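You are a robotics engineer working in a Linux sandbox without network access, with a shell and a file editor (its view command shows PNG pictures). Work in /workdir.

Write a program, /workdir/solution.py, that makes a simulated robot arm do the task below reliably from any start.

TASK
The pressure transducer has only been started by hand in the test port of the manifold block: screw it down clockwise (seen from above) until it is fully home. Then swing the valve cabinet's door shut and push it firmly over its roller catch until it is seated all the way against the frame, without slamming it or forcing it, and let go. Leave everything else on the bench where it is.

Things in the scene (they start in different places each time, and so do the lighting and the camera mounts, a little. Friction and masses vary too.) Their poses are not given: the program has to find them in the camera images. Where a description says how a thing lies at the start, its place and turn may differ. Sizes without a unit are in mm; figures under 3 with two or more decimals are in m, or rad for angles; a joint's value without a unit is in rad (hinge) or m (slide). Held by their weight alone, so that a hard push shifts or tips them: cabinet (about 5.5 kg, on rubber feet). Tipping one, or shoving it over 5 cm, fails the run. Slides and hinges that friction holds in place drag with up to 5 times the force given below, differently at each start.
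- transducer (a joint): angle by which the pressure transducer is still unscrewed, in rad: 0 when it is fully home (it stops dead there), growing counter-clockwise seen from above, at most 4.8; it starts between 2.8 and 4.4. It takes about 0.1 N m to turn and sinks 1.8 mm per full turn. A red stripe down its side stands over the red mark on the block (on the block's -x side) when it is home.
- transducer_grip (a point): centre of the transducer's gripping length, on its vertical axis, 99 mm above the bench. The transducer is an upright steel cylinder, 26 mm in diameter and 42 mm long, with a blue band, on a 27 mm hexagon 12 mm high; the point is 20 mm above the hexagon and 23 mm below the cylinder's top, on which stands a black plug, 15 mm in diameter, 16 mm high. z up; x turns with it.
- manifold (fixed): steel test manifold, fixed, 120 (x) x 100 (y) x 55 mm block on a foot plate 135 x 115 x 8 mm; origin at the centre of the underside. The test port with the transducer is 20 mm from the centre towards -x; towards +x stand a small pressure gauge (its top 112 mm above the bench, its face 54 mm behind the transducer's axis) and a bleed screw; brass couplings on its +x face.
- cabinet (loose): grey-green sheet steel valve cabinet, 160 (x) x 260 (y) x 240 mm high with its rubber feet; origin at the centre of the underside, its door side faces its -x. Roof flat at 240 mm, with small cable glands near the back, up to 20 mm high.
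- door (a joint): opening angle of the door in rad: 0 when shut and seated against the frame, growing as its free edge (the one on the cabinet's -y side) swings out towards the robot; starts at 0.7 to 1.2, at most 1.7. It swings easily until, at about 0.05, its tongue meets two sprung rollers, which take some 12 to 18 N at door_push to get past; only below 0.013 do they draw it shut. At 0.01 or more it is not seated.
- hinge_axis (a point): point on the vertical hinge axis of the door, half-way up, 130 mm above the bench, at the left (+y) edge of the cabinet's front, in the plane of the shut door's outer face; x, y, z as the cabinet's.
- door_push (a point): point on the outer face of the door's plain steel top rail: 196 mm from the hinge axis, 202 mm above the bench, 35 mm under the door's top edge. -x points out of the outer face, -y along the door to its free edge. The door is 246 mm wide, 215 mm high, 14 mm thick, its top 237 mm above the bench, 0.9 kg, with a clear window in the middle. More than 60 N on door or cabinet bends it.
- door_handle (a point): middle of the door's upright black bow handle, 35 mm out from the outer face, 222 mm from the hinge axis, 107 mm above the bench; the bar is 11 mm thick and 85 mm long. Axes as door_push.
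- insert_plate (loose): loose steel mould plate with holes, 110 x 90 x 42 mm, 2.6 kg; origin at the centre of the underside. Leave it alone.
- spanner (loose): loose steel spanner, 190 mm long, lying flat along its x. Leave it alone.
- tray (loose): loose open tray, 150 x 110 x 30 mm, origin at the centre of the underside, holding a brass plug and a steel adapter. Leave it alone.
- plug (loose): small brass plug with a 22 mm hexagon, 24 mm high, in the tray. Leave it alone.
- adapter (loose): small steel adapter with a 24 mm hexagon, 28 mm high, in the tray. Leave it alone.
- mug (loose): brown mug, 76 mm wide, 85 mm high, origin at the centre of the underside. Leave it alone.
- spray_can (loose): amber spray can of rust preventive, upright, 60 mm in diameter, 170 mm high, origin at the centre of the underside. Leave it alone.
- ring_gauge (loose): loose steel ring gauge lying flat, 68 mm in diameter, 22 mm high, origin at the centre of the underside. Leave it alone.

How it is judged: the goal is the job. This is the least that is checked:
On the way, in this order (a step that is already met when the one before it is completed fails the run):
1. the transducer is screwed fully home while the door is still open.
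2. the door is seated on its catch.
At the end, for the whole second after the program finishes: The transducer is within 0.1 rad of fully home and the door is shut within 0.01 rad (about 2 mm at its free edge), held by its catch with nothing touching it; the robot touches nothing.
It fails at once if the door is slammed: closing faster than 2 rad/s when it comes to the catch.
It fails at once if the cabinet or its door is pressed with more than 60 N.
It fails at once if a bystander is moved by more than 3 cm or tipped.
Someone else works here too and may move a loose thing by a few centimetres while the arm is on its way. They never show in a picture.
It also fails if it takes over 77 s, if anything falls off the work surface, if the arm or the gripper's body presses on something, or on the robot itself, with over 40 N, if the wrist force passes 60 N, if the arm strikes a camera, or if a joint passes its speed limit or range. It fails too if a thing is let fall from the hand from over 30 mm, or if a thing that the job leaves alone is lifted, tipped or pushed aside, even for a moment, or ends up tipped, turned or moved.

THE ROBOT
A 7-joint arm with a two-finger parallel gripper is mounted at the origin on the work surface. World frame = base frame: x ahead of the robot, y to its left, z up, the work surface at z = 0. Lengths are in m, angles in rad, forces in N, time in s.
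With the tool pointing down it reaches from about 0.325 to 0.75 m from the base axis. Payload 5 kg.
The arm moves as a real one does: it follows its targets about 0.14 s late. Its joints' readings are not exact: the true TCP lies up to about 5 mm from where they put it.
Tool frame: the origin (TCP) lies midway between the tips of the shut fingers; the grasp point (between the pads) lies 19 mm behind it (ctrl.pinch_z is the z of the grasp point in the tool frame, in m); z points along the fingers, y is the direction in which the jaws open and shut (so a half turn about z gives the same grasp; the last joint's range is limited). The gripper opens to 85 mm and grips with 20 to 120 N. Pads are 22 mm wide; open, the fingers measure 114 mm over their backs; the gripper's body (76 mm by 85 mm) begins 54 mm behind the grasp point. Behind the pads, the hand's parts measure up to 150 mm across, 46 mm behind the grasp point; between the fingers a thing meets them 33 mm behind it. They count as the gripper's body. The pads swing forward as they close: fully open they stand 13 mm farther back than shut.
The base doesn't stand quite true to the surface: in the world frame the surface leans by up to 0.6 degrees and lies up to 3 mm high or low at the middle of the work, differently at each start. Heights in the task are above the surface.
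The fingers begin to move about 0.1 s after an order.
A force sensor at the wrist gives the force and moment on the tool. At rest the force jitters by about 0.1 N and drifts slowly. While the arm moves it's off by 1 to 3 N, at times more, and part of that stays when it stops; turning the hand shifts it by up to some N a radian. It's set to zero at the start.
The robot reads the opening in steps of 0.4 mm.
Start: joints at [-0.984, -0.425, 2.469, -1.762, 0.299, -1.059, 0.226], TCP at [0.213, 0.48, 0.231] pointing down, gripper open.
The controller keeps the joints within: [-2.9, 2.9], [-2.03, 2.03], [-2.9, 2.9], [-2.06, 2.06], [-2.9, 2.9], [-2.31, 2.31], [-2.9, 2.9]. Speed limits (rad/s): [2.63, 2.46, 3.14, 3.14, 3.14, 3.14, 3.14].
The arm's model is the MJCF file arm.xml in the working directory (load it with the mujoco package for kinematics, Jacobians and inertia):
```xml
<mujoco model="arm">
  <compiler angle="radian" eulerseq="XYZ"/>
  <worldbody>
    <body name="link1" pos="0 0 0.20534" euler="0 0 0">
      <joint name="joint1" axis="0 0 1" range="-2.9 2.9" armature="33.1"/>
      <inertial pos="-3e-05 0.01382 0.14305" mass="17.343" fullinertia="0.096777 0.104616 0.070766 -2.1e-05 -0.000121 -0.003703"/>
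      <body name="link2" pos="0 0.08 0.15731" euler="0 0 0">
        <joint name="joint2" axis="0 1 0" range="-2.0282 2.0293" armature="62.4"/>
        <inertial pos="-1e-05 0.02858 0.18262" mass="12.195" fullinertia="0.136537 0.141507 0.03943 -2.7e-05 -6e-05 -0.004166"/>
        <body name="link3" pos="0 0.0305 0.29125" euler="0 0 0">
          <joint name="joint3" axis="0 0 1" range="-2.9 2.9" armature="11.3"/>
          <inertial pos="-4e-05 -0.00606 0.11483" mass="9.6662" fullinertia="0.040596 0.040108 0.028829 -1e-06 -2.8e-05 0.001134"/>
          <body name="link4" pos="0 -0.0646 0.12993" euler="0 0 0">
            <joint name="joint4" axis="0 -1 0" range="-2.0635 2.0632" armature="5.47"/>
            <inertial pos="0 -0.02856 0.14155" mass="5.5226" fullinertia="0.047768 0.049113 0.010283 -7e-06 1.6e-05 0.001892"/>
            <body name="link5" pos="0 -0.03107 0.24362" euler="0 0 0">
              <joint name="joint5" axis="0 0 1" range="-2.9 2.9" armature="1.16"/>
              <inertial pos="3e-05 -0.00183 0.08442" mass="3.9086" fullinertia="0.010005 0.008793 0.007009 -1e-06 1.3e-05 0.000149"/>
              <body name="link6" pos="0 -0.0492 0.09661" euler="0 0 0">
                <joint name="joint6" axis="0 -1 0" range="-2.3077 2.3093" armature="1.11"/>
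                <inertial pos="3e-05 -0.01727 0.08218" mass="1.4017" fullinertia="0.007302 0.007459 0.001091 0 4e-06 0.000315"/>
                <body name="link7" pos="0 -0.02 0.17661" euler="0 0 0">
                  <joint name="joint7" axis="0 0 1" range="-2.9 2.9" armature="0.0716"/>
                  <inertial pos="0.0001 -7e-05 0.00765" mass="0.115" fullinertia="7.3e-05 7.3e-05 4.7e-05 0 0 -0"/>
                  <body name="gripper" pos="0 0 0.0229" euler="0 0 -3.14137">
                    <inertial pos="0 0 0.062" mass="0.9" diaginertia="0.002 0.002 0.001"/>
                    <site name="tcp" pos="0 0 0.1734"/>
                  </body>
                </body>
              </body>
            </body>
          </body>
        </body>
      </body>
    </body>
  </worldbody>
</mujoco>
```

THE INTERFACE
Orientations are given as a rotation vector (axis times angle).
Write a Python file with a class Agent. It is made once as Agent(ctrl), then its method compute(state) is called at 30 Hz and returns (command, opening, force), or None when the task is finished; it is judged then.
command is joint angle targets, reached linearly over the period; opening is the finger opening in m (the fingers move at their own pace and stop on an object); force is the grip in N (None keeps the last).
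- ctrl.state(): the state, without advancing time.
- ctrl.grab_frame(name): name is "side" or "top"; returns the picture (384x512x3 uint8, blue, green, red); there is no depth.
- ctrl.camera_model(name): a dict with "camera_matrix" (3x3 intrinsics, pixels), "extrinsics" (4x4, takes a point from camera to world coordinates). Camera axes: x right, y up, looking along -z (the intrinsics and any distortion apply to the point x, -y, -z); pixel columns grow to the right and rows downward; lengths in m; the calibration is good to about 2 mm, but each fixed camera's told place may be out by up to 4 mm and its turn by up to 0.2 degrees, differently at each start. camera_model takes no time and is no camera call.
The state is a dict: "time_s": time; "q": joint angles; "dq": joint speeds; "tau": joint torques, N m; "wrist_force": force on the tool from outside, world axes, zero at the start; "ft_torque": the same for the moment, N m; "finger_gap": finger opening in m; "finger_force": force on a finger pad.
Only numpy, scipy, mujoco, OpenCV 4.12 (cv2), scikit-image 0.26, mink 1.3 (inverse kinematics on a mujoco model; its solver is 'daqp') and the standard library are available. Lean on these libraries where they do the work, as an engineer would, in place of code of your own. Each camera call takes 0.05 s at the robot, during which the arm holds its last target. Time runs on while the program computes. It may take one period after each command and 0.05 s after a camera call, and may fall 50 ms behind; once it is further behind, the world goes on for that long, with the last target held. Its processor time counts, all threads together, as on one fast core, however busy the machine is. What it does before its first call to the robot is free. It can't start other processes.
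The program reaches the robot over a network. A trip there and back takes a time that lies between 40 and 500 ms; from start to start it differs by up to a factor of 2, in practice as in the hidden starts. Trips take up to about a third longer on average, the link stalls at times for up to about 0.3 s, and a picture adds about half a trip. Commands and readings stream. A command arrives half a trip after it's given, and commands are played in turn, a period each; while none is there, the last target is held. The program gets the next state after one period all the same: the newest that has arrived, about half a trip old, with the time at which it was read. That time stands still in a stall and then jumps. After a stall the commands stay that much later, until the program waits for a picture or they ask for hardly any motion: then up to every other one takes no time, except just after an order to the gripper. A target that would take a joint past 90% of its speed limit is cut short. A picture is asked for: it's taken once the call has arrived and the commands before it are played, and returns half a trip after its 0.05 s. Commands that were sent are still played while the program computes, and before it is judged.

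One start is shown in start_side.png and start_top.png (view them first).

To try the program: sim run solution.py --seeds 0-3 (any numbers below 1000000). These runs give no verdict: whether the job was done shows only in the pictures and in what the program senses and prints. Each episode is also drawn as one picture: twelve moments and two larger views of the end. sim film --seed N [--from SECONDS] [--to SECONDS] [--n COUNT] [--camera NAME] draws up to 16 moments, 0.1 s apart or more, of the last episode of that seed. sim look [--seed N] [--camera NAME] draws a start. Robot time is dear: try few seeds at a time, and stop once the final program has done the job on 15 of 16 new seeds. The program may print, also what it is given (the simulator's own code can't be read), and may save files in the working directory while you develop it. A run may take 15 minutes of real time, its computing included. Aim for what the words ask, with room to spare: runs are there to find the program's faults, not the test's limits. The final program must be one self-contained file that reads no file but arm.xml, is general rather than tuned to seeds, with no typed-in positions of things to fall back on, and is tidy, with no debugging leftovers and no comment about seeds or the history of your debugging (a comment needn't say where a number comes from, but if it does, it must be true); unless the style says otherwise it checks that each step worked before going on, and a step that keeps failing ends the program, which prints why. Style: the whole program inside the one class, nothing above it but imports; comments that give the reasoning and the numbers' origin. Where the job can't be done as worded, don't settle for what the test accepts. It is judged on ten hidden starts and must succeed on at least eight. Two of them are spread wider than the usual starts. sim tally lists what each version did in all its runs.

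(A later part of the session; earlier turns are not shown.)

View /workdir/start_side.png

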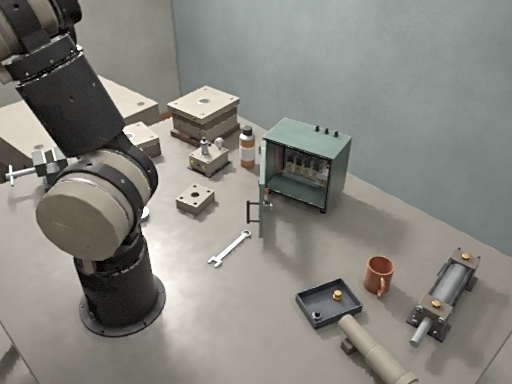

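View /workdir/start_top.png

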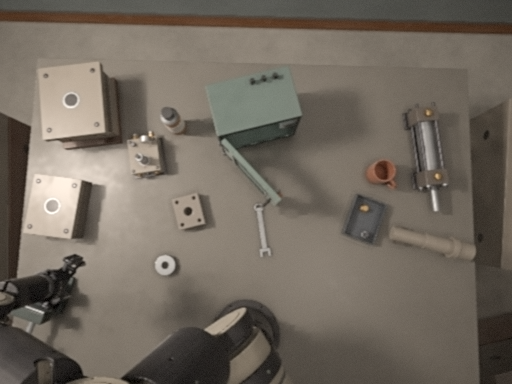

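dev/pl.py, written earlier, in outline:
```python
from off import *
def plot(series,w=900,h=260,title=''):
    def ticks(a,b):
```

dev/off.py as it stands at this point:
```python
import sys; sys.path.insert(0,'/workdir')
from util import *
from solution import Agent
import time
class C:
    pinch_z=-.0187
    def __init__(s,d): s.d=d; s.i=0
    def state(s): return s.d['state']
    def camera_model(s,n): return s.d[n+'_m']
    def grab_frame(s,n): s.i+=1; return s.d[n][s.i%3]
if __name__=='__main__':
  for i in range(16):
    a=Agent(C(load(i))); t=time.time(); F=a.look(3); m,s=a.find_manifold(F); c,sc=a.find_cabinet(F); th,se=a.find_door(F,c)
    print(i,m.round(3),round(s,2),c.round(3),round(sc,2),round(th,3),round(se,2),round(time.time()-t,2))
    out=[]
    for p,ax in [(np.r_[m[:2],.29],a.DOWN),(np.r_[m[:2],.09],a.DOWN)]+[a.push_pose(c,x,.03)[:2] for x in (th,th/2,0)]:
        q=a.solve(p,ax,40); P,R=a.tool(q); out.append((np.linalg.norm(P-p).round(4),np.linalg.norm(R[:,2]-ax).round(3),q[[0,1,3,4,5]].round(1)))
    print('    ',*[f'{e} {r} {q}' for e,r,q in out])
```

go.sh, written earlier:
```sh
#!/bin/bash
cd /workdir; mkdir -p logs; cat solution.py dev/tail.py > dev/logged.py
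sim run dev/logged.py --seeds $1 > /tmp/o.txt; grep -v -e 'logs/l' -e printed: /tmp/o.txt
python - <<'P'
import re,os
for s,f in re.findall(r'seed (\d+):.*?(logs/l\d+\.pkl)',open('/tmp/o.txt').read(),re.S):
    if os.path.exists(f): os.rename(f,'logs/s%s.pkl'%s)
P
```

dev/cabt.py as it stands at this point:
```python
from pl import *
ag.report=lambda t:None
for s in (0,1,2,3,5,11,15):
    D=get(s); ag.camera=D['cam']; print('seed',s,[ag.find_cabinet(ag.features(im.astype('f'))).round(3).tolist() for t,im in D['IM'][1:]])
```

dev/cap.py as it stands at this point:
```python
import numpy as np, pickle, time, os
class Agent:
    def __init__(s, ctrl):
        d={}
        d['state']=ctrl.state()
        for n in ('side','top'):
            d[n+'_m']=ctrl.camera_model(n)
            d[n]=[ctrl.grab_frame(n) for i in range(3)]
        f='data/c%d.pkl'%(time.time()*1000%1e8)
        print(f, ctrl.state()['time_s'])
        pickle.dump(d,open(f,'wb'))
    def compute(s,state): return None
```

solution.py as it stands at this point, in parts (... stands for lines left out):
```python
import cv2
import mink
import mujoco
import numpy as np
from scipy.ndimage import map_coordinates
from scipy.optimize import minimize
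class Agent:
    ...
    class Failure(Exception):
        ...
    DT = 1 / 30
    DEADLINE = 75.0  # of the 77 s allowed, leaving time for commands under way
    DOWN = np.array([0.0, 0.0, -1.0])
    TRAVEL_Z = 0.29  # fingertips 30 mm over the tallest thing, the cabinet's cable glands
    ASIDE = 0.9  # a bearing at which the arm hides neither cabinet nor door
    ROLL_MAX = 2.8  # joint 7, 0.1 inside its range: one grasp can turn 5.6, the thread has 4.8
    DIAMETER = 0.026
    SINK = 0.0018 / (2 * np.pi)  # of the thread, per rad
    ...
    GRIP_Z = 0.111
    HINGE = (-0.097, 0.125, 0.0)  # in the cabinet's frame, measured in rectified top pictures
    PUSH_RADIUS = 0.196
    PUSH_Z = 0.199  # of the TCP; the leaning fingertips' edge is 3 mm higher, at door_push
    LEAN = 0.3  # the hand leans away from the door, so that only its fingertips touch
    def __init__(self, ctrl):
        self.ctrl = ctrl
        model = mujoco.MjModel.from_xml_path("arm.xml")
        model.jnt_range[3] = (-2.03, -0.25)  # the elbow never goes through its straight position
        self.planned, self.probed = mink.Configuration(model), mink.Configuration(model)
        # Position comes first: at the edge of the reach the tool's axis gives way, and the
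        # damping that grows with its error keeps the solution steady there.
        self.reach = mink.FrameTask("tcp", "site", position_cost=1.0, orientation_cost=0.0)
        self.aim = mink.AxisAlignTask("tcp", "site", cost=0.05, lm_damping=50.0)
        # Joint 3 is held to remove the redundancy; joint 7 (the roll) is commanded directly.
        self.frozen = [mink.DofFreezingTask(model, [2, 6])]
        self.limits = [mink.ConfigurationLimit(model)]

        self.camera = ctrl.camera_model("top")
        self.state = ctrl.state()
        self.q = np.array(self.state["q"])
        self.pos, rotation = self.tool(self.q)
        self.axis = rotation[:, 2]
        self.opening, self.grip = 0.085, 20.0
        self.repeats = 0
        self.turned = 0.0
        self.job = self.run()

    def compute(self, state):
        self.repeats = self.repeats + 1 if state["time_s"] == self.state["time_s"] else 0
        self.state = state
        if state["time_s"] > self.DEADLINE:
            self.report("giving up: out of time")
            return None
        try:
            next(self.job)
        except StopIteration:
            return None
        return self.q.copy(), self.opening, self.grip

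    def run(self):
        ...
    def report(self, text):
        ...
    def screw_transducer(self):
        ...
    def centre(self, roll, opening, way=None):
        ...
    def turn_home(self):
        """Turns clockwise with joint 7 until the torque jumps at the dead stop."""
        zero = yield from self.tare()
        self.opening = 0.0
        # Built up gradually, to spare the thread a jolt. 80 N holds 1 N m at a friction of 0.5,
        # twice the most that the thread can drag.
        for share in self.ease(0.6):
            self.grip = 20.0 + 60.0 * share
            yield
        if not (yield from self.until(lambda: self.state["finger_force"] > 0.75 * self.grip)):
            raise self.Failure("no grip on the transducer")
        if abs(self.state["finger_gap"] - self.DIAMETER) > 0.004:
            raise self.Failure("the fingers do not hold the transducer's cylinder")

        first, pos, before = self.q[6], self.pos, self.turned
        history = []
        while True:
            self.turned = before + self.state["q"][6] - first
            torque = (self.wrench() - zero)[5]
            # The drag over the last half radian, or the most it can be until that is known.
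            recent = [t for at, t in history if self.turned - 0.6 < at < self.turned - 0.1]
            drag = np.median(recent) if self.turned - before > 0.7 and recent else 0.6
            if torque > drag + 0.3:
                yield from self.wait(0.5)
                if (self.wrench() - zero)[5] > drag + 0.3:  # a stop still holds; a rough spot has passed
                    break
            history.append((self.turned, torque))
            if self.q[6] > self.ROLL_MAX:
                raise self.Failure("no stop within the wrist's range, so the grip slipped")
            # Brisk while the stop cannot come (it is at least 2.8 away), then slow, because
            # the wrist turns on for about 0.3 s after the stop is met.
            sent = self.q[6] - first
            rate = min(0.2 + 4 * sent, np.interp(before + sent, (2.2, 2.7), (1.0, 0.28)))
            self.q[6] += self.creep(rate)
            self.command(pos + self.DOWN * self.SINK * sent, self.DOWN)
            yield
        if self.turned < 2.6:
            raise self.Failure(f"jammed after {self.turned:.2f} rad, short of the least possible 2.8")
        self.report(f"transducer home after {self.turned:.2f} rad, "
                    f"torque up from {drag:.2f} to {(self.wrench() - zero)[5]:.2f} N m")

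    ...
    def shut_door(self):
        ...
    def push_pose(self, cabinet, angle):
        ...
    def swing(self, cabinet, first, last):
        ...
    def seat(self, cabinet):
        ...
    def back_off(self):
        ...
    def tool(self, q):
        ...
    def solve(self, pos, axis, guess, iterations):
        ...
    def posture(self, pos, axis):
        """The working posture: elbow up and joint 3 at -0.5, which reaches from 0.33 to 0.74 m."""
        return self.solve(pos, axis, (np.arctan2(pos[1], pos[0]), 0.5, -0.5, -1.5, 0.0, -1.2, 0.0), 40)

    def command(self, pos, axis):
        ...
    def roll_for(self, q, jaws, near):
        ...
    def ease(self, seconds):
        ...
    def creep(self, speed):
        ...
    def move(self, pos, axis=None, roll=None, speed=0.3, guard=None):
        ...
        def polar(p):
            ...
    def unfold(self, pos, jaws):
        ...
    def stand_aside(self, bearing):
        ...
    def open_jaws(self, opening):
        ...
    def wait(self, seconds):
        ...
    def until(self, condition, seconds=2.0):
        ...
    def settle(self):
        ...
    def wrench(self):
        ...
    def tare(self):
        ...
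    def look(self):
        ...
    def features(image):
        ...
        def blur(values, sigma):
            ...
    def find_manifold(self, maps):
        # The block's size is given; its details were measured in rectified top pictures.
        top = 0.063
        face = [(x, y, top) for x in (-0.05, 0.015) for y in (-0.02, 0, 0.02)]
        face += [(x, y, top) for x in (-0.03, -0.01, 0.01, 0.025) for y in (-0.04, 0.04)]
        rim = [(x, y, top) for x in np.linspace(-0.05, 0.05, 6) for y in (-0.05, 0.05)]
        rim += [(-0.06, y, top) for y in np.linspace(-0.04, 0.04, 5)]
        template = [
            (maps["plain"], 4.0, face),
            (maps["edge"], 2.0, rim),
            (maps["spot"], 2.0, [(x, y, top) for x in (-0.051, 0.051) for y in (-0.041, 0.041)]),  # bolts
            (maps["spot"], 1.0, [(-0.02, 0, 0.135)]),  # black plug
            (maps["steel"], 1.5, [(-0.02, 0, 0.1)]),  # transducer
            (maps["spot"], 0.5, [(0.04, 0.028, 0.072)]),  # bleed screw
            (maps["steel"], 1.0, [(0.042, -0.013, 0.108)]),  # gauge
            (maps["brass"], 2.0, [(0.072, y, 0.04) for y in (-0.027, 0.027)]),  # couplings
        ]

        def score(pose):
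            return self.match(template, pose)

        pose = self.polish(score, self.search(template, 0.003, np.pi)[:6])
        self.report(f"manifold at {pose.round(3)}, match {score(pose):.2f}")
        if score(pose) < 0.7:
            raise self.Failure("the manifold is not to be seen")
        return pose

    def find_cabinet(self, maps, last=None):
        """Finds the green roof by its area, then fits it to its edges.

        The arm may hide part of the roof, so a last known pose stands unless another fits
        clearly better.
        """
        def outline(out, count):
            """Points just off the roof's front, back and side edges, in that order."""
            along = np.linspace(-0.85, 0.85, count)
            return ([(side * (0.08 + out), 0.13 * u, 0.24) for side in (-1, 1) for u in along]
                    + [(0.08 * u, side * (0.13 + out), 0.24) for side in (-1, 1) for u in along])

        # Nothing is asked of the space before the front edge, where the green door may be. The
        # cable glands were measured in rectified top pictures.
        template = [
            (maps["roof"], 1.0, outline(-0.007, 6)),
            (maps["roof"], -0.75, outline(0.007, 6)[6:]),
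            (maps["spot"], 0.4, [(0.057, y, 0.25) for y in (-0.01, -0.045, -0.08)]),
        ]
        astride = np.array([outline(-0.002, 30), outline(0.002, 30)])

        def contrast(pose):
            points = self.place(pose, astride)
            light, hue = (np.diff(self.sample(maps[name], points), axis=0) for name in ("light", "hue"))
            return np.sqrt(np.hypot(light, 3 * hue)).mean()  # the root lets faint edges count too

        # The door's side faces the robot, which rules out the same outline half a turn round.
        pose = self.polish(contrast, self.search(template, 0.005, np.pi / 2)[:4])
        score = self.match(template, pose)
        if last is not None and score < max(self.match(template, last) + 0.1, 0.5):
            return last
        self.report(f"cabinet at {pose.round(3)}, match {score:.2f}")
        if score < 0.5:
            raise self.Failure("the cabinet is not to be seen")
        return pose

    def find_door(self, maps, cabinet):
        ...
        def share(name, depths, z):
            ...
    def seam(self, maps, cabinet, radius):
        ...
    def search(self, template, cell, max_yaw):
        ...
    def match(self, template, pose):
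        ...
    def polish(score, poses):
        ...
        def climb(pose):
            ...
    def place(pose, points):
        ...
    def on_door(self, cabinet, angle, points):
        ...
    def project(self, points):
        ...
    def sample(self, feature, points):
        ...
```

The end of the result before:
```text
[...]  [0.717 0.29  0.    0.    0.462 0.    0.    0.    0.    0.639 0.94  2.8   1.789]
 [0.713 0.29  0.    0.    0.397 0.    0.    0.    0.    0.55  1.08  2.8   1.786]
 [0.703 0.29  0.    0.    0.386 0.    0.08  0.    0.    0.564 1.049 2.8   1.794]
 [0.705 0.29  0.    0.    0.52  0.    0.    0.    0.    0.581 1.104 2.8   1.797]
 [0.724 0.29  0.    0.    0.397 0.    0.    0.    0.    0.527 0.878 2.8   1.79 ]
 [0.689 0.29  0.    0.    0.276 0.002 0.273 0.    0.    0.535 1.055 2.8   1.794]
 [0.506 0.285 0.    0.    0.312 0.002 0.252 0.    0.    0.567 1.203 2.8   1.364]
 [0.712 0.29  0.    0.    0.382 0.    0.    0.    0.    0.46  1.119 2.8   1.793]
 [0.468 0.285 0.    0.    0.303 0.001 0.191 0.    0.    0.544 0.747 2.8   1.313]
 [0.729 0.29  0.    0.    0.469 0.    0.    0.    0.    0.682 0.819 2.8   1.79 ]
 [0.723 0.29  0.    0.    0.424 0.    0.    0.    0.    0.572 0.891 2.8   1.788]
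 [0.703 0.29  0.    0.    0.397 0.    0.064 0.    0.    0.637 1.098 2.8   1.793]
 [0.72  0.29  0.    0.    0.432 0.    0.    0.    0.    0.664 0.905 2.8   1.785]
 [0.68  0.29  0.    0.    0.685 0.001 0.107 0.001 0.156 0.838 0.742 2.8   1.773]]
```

```bash
cd /workdir; python - <<'E'
s=open('solution.py').read()
def rep(a,b):
    global s
    assert s.count(a)==1,a
    s=s.replace(a,b)
rep("-1.2, 0.0), 40)","-1.2, 0.0), 120)")
rep("    DOWN = np","    MAX_STEP = 0.8 * DT * np.array([2.63, 2.46, 3.14, 3.14, 3.14, 3.14, 3.14])  # 80 % of the speed limits\n    DOWN = np")
rep("        self.pos, rotation = self.tool(self.q)\n","        self.sent = self.q.copy()\n        self.pos, rotation = self.tool(self.q)\n")
rep("        return self.q.copy(), self.opening, self.grip","        # Near full stretch a small move of the hand can ask for a large one of the elbow.\n        change = self.q - self.sent\n        self.sent = self.sent + change / max(1.0, np.abs(change / self.MAX_STEP).max())\n        return self.sent, self.opening, self.grip")
s=s.replace("            sent = self.q[6] - first\n            rate = min(0.2 + 4 * sent, np.interp(before + sent,","            ordered = self.q[6] - first\n            rate = min(0.2 + 4 * ordered, np.interp(before + ordered,").replace("self.SINK * sent","self.SINK * ordered")
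open('solution.py','w').write(s)
E
python dev/kin.py | grep -E '^[0-9]+ '; dev/go.sh 100-103
```

```text
11 stand_aside 345 726 3 [ 0.73 -0.14  0.04] 1.37
36 stand_aside 345 699 3 [ 0.66  0.03 -0.58] 1.33
seed 100: ran (53.45 s, 0.42 s of it while the program computed)
  peaks (forces smoothed over 0.04 s; joint_speed as a share of its limit): {'wrist_N': 23.82, 'joint_speed': 0.72}
      0.0 s: manifold at [0.581 0.278 0.038], match 0.78
      9.1 s: transducer touched -5.1 mm off centre
     12.5 s: transducer touched -4.1 mm off centre
     16.5 s: transducer touched -0.0 mm off centre
     19.6 s: transducer touched +0.0 mm off centre
     28.9 s: transducer home after 3.79 rad, torque up from 0.07 to 1.47 N m
     32.1 s: cabinet at [ 0.749 -0.031  0.002], match 0.76
     32.1 s: door open by 1.18 rad
     47.9 s: over the rollers with 19 N, on the frame 10.0 mm further
     51.8 s: cabinet at [ 0.747 -0.031 -0.001], match 0.82
     51.8 s: seam wider by 0.3 mm at the free edge
     51.8 s: done
seed 101: ran (55.08 s, 0.47 s of it while the program computed)
  peaks (forces smoothed over 0.04 s; joint_speed as a share of its limit): {'wrist_N': 24.58, 'joint_speed': 0.71}
      0.0 s: manifold at [0.578 0.383 0.701], match 0.76
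     10.3 s: transducer touched +0.9 mm off centre
     14.1 s: transducer touched -1.6 mm off centre
     17.3 s: transducer touched +0.3 mm off centre
     20.3 s: transducer touched +0.0 mm off centre
     31.7 s: transducer home after 4.26 rad, torque up from -0.06 to 1.44 N m
     35.0 s: cabinet at [ 0.74  -0.105 -0.241], match 0.78
     35.0 s: door open by 0.84 rad
     49.3 s: over the rollers with 20 N, on the frame 9.8 mm further
     53.3 s: cabinet at [ 0.742 -0.106 -0.248], match 0.80
     53.3 s: seam wider by 0.1 mm at the free edge
     53.3 s: done
seed 102: ran (56.34 s, 0.39 s of it while the program computed)
  peaks (forces smoothed over 0.04 s; joint_speed as a share of its limit): {'wrist_N': 24.81, 'joint_speed': 0.72}
      0.0 s: manifold at [0.554 0.344 0.19 ], match 0.84
      9.8 s: transducer touched +4.1 mm off centre
     14.3 s: transducer touched +0.0 mm off centre
     17.9 s: transducer touched +0.0 mm off centre
     21.1 s: transducer touched -0.0 mm off centre
     32.3 s: transducer home after 4.31 rad, torque up from 0.11 to 1.58 N m
     35.5 s: cabinet at [ 0.649 -0.258 -0.539], match 0.85
     35.5 s: door open by 1.03 rad
     50.5 s: over the rollers with 19 N, on the frame 9.7 mm further
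     54.7 s: cabinet at [ 0.651 -0.259 -0.545], match 0.86
     54.7 s: seam wider by 0.1 mm at the free edge
     54.7 s: done
seed 103: ran (51.48 s, 0.41 s of it while the program computed)
  peaks (forces smoothed over 0.04 s; joint_speed as a share of its limit): {'wrist_N': 25.83, 'joint_speed': 0.72}
      0.0 s: manifold at [0.456 0.425 0.281], match 0.79
      8.9 s: transducer touched +6.0 mm off centre
     12.8 s: transducer touched -1.3 mm off centre
     16.3 s: transducer touched +0.5 mm off centre
     19.5 s: transducer touched -0.0 mm off centre
     27.2 s: transducer home after 3.32 rad, torque up from 0.04 to 1.36 N m
     30.1 s: cabinet at [ 0.709 -0.073  0.535], match 0.77
     30.1 s: door open by 1.12 rad
     44.8 s: over the rollers with 20 N, on the frame 9.5 mm further
     49.2 s: cabinet at [ 0.694 -0.082  0.539], match 0.34
     49.2 s: shut_door failed: the cabinet is not to be seen
     49.2 s: cabinet at [ 0.694 -0.081  0.541], match 0.34
     49.2 s: shut_door failed: the cabinet is not to be seen
     49.2 s: cabinet at [ 0.694 -0.082  0.537], match 0.33
     49.2 s: shut_door failed: the cabinet is not to be seen
     49.2 s: giving up: no tries left
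seed 100 drawn, picture: /workdir/pics/film_29_100.png
seed 101 drawn, picture: /workdir/pics/film_29_101.png
seed 102 drawn, picture: /workdir/pics/film_29_102.png
seed 103 drawn, picture: /workdir/pics/film_29_103.png
4 run
```

```bash
cd /workdir; cat > dev/g.py <<'E'
from pl import *
D=get(103); ag.camera=D['cam']; R=[]
for t,im in D['IM'][1:5]:
    F=ag.features(im.astype('f'))
    R.append(np.vstack([im[30:250,130:400]]+[cv2.cvtColor((F[k][30:250,130:400]*255).clip(0,255).astype('uint8'),8) for k in('green','roof')]))
cv2.imwrite('pics/c.png',cv2.resize(np.hstack(R),None,fx=1.7,fy=1.7))
E
python dev/g.py
```

View /workdir/pics/c.png

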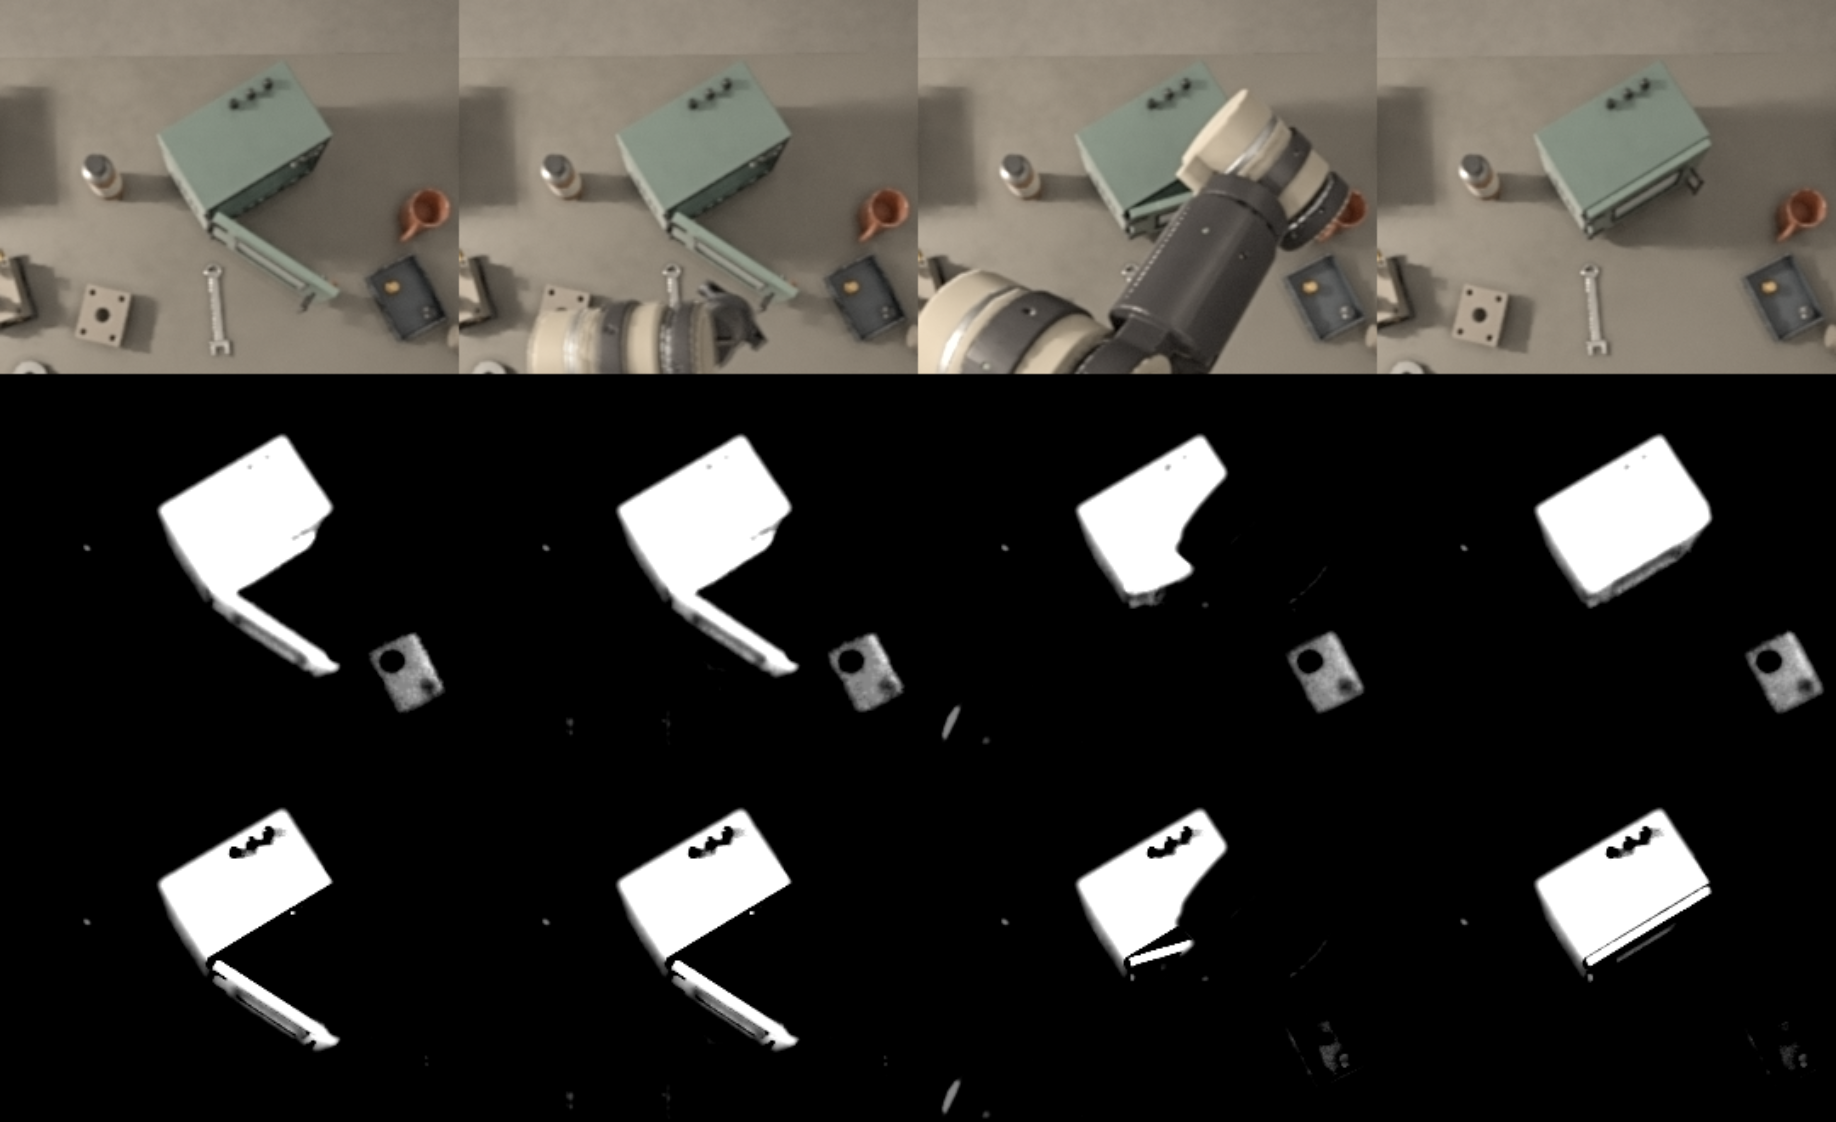

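```bash
cd /workdir; python - <<'E'
s=open('solution.py').read()
def rep(a,b):
    global s
    assert s.count(a)==1,a
    s=s.replace(a,b)
rep('''        def contrast(pose):
''','''        def fit(pose):
''')
rep('''            return np.sqrt(np.hypot(light, 3 * hue)).mean()  # the root lets faint edges count too
''','''            # The root lets faint edges count too; the area keeps the fit off a shut door's edge.
            return np.sqrt(np.hypot(light, 3 * hue)).mean() + 0.3 * self.match(template, pose)
''')
rep("self.polish(contrast,","self.polish(fit,")
rep("        if score(pose) < 0.7:","        if score(pose) < 0.66:  # in sample pictures it scores 0.75 or more, other things 0.64 at most")
open('solution.py','w').write(s)
E
sed -i 's/(0,1,2,3,5,11,15)/(0,1,2,3,5,11,15,100,101,102,103)/' dev/cabt.py
cat >> dev/cabt.py <<'E'
    F=ag.features(D['IM'][-1][1].astype('f')); c=ag.find_cabinet(F); print('      ',round(1e3*(ag.seam(F,c,.2)-ag.seam(F,c,.06)),2),ag.find_door(F,c))
E
python dev/cabt.py
sed -i "s/for n in ('side','top')/for n in ('top',)/" dev/cap.py; sim run dev/cap.py --seeds 16-45 > /tmp/o.txt
python - <<'E'
import re,os
t=open('/tmp/o.txt').read()
for s,f in re.findall(r'seed (\d+):.*?(data/c\d+\.pkl)',t,re.S): os.rename(f,'data/s%s.pkl'%s)
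E
cat > dev/val.py <<'E'
from off import *
L=[]
for i in range(16,46):
    d=load(i); a=Agent(C(d)); T=[]; a.report=T.append; F=a.look(); im=cv2.resize(d['top'][0],None,fx=2,fy=2,interpolation=cv2.INTER_CUBIC)
    def line(P,c): cv2.polylines(im,[np.rint((a.project(P)*2+.5)*16).astype('int32')],False,c,1,cv2.LINE_AA,4)
    try:
        m=a.find_manifold(F); c=a.find_cabinet(F); th=a.find_door(F,c); T.append(th.round(2))
        R=lambda x,y,z:[(x,y,z),(-x,y,z),(-x,-y,z),(x,-y,z),(x,y,z)]
        line(a.place(m,R(.06,.05,.063)[:4]),(0,0,255)); line(a.place(m,[(-.02,0,.063),(-.02,0,.137)]),(0,255,255)); line(a.place(c,R(.08,.13,.24)),(0,0,255)); line(a.on_door(c,th,[(.007,0,.237),(.007,-.246,.237)]),(255,0,0))
    except a.Failure as e: T.append(e)
    print(i,*T); L.append(cv2.resize(im[90:560,160:760],None,fx=.66,fy=.66,interpolation=cv2.INTER_AREA))
cv2.imwrite('pics/c.png',np.vstack([np.hstack(L[i*5:i*5+5]) for i in range(6)]))
E
python dev/val.py
```

View /workdir/pics/c.png

```text
seed 0 [[0.728, -0.092, -0.282], [0.728, -0.092, -0.281], [0.726, -0.091, -0.27]]
       0.03 0.0
seed 1 [[0.674, -0.168, 0.112], [0.674, -0.167, 0.108], [0.672, -0.167, 0.108], [0.672, -0.167, 0.114]]
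       -0.02 0.0
seed 2 [[0.669, -0.29, -0.411], [0.669, -0.29, -0.411], [0.669, -0.29, -0.413], [0.667, -0.288, -0.405]]
       -0.03 0.0
seed 3 [[0.629, -0.231, 0.056], [0.629, -0.231, 0.054], [0.627, -0.23, 0.04], [0.627, -0.231, 0.056]]
       0.2 0.0
seed 5 [[0.72, -0.141, 0.19], [0.72, -0.141, 0.193], [0.718, -0.14, 0.165], [0.718, -0.139, 0.189]]
       0.16 0.0
seed 11 [[0.698, -0.059, -0.24], [0.698, -0.059, -0.241], [0.698, -0.059, -0.239], [0.696, -0.058, -0.236]]
       -0.08 0.0
seed 15 [[0.729, 0.016, -0.04], [0.729, 0.016, -0.042], [0.729, 0.016, -0.042], [0.727, 0.017, -0.036]]
       -0.23 0.0
seed 100 [[0.749, -0.032, -0.006], [0.749, -0.031, -0.002], [0.749, -0.031, -0.008], [0.746, -0.032, -0.005]]
       0.32 0.0
seed 101 [[0.739, -0.106, -0.252], [0.739, -0.106, -0.253], [0.739, -0.106, -0.254], [0.737, -0.105, -0.254]]
       0.06 0.0
seed 102 [[0.649, -0.259, -0.543], [0.649, -0.258, -0.547], [0.649, -0.259, -0.546], [0.647, -0.257, -0.551]]
       0.03 0.0
seed 103 [[0.709, -0.074, 0.529], [0.709, -0.073, 0.529], [0.707, -0.074, 0.513], [0.706, -0.074, 0.528], [0.707, -0.074, 0.529], [0.706, -0.074, 0.53]]
       -0.03 0.0
16 manifold at [ 0.52   0.235 -0.386], match 0.89 cabinet at [ 0.712 -0.212  0.151], match 0.82 1.0
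17 manifold at [0.63  0.324 0.169], match 0.84 cabinet at [ 0.695 -0.181  0.016], match 0.71 0.8
Traceback (most recent call last):
  File "<stdin>", line 3, in <module>
FileNotFoundError: [Errno 2] No such file or directory: 'data/c14484686.pkl' -> 'data/s18.pkl'
Traceback (most recent call last):
  File "/workdir/dev/val.py", line 4, in <module>
    d=load(i); a=Agent(C(d)); T=[]; a.report=T.append; F=a.look(); im=cv2.resize(d['top'][0],None,fx=2,fy=2,interpolation=cv2.INTER_CUBIC)
  File "/workdir/dev/util.py", line 2, in load
    def load(i): return pickle.load(open('/workdir/data/s%d.pkl'%i,'rb'))
                                    ~~~~^^^^^^^^^^^^^^^^^^^^^^^^^^^^^^^^
FileNotFoundError: [Errno 2] No such file or directory: '/workdir/data/s18.pkl'
```

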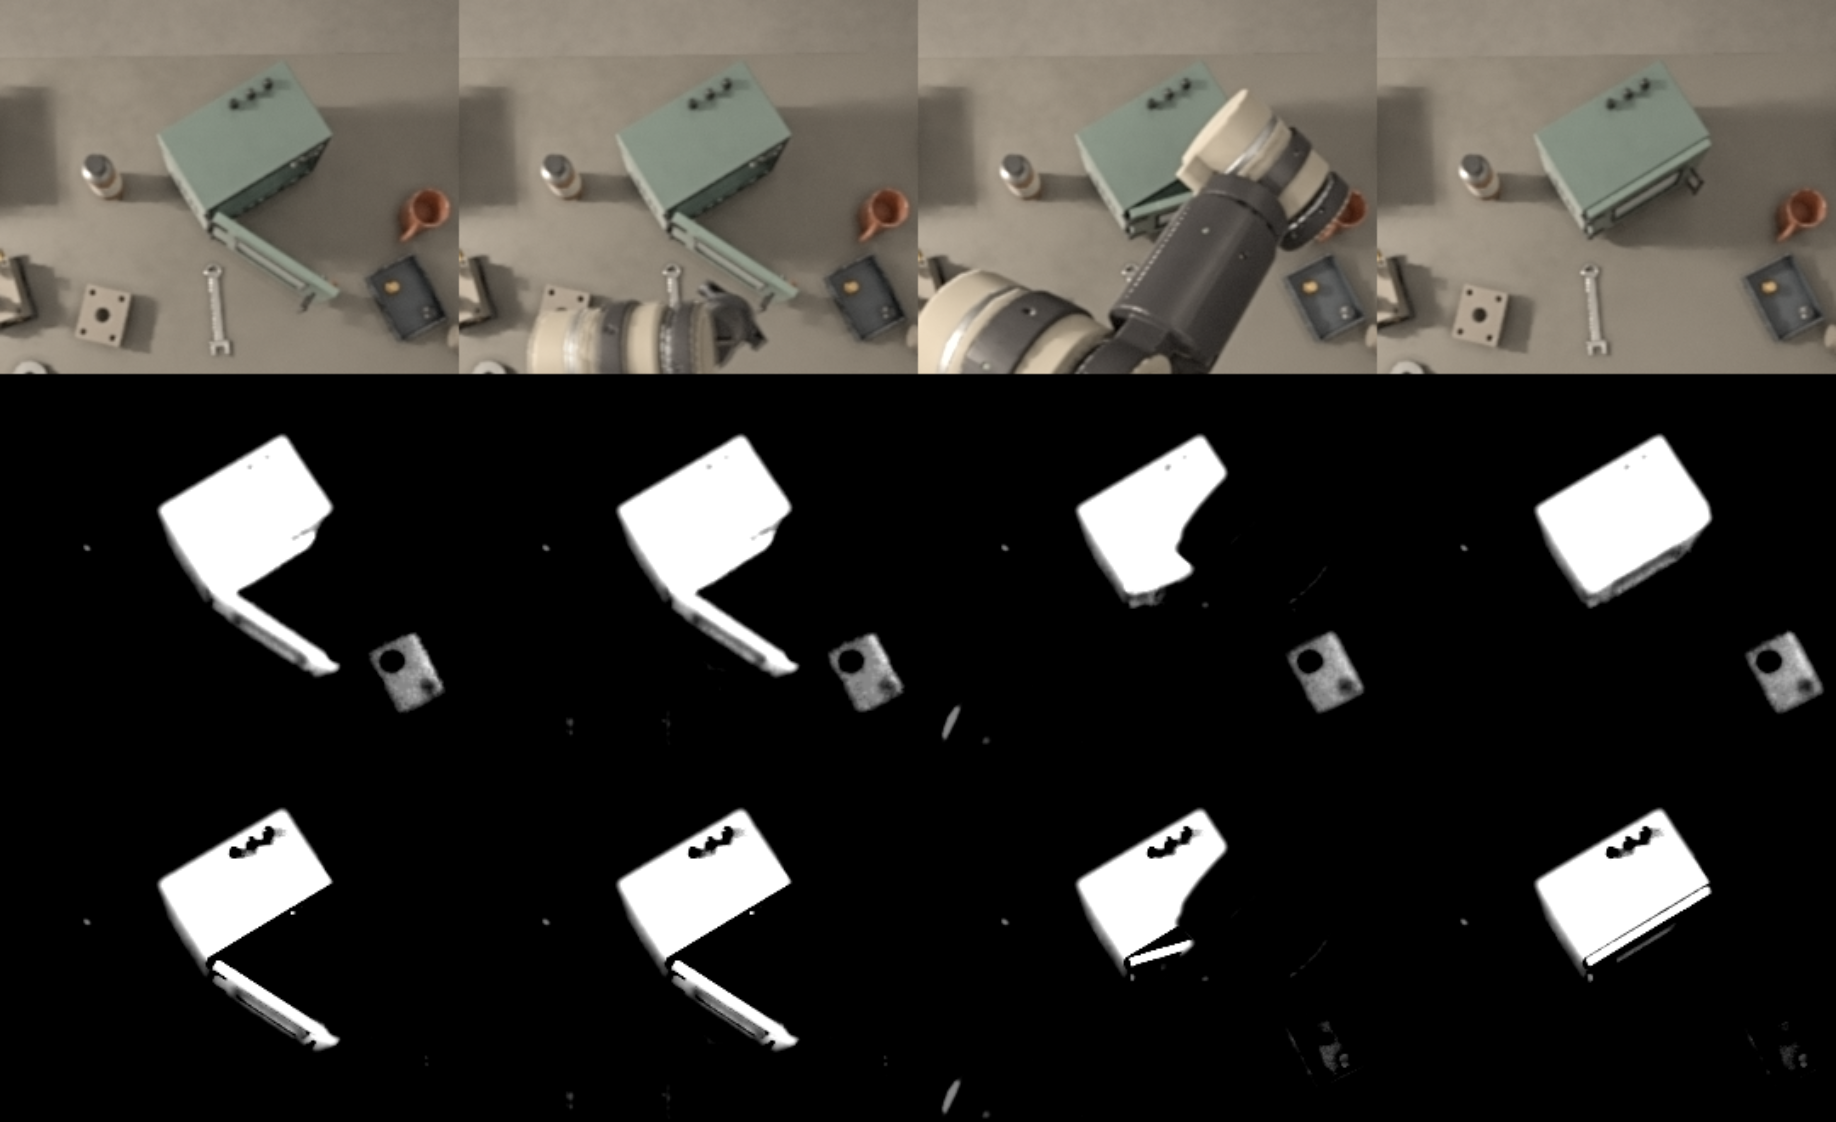

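```bash
cd /workdir; sed -i 's/(0.057, y, 0.25)/(0.054, y, 0.25)/' solution.py; python dev/cabt.py | grep seed
python - <<'E'
import re,os
for s,f in re.findall(r'seed (\d+):.*?(data/c\d+\.pkl)',open('/tmp/o.txt').read(),re.S):
    if os.path.exists(f): os.rename(f,'data/s%s.pkl'%s)
E
sed -i 's/^for i in range(16,46):/import os\nfor i in [i if os.path.exists(f"data\/s{i}.pkl") else 0 for i in range(16,46)]:/' dev/val.py; python dev/val.py
```

View /workdir/pics/c.png

```text
seed 0 [[0.729, -0.092, -0.261], [0.729, -0.092, -0.262], [0.727, -0.091, -0.26]]
seed 1 [[0.674, -0.167, 0.114], [0.674, -0.167, 0.114], [0.673, -0.167, 0.107], [0.672, -0.166, 0.121]]
seed 2 [[0.669, -0.289, -0.409], [0.669, -0.289, -0.406], [0.669, -0.289, -0.411], [0.667, -0.288, -0.398]]
seed 3 [[0.629, -0.23, 0.059], [0.629, -0.23, 0.06], [0.628, -0.23, 0.053], [0.627, -0.23, 0.063]]
seed 5 [[0.72, -0.139, 0.196], [0.72, -0.14, 0.197], [0.72, -0.14, 0.189], [0.719, -0.139, 0.201]]
seed 11 [[0.699, -0.059, -0.234], [0.699, -0.059, -0.236], [0.699, -0.059, -0.236], [0.697, -0.057, -0.233]]
seed 15 [[0.73, 0.017, -0.033], [0.73, 0.017, -0.036], [0.73, 0.017, -0.035], [0.728, 0.018, -0.03]]
seed 100 [[0.748, -0.032, -0.022], [0.749, -0.031, -0.005], [0.749, -0.032, -0.01], [0.747, -0.031, -0.003]]
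seed 101 [[0.74, -0.106, -0.247], [0.74, -0.106, -0.247], [0.74, -0.106, -0.247], [0.737, -0.105, -0.248]]
seed 102 [[0.649, -0.258, -0.545], [0.65, -0.258, -0.549], [0.649, -0.259, -0.548], [0.647, -0.257, -0.545]]
seed 103 [[0.708, -0.073, 0.53], [0.708, -0.073, 0.532], [0.708, -0.073, 0.524], [0.707, -0.074, 0.532], [0.707, -0.074, 0.535], [0.707, -0.074, 0.533]]
16 manifold at [ 0.52   0.235 -0.386], match 0.89 cabinet at [ 0.712 -0.211  0.154], match 0.90 1.0
17 manifold at [0.63  0.324 0.169], match 0.84 cabinet at [ 0.695 -0.182  0.013], match 0.79 0.8
0 manifold at [0.6   0.292 0.076], match 0.87 cabinet at [ 0.729 -0.092 -0.261], match 0.93 1.09
19 manifold at [0.529 0.339 0.173], match 0.79 cabinet at [ 0.719 -0.082 -0.372], match 0.94 0.84
20 manifold at [ 0.529  0.371 -0.164], match 0.86 cabinet at [ 0.66  -0.294 -0.392], match 0.85 0.9
21 manifold at [0.578 0.255 0.064], match 0.84 cabinet at [ 0.732 -0.17  -0.006], match 0.92 1.02
22 manifold at [ 0.558  0.377 -0.195], match 0.90 cabinet at [ 0.675 -0.19   0.182], match 0.79 0.91
23 manifold at [0.494 0.367 0.113], match 0.86 cabinet at [ 0.728 -0.183 -0.27 ], match 0.92 1.02
24 manifold at [ 0.532  0.246 -0.014], match 0.87 cabinet at [ 0.675 -0.176  0.123], match 0.89 0.97
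25 manifold at [ 0.463  0.128 -0.291], match 0.85 cabinet at [ 0.682 -0.185  0.204], match 0.90 0.68
26 manifold at [0.496 0.347 0.331], match 0.79 cabinet at [ 0.733 -0.023  0.298], match 0.96 1.08
27 manifold at [ 0.52   0.26  -0.573], match 0.90 cabinet at [ 0.744 -0.122 -0.203], match 0.94 1.15
28 manifold at [0.489 0.307 0.251], match 0.88 cabinet at [0.743 0.06  0.384], match 0.94 0.71
29 manifold at [0.359 0.269 0.284], match 0.85 cabinet at [ 0.709 -0.068  0.204], match 0.94 0.74
30 manifold at [ 0.564  0.147 -0.247], match 0.84 cabinet at [ 0.709 -0.138  0.031], match 0.97 1.08
31 manifold at [0.459 0.333 0.611], match 0.81 cabinet at [ 0.723 -0.228 -0.021], match 0.88 1.03
32 manifold at [0.472 0.157 0.446], match 0.81 cabinet at [ 0.698 -0.044  0.346], match 0.94 1.02
33 manifold at [0.424 0.271 0.107], match 0.83 cabinet at [ 0.702 -0.195  0.002], match 0.92 0.99
34 manifold at [ 0.633  0.282 -0.085], match 0.79 cabinet at [0.696 0.038 0.511], match 0.90 0.92
35 manifold at [ 0.522  0.328 -0.072], match 0.77 cabinet at [ 0.691 -0.199  0.362], match 0.78 0.74
36 manifold at [ 0.644  0.297 -0.591], match 0.86 cabinet at [ 0.703 -0.101  0.275], match 0.89 1.03
37 manifold at [ 0.548  0.269 -0.086], match 0.89 cabinet at [ 0.685 -0.212  0.071], match 0.80 0.85
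38 manifold at [ 0.503  0.236 -0.348], match 0.86 cabinet at [ 0.656 -0.307 -0.523], match 0.96 1.16
39 manifold at [0.638 0.31  0.367], match 0.79 cabinet at [0.717 0.014 0.323], match 0.97 0.97
40 manifold at [ 0.504  0.224 -0.027], match 0.83 cabinet at [ 0.703 -0.257 -0.593], match 0.90 1.03
41 manifold at [ 0.629  0.254 -0.494], match 0.85 cabinet at [ 0.718 -0.111  0.318], match 0.91 1.12
42 manifold at [ 0.567  0.414 -0.57 ], match 0.81 cabinet at [ 0.648 -0.029  0.394], match 0.92 0.73
43 manifold at [0.45  0.448 0.085], match 0.76 cabinet at [ 0.716 -0.164 -0.142], match 0.95 0.99
44 manifold at [ 0.527  0.15  -0.071], match 0.89 cabinet at [ 0.663 -0.158  0.274], match 0.88 0.77
45 manifold at [ 0.452  0.193 -0.246], match 0.87 cabinet at [ 0.714 -0.121 -0.035], match 0.94 0.94
```

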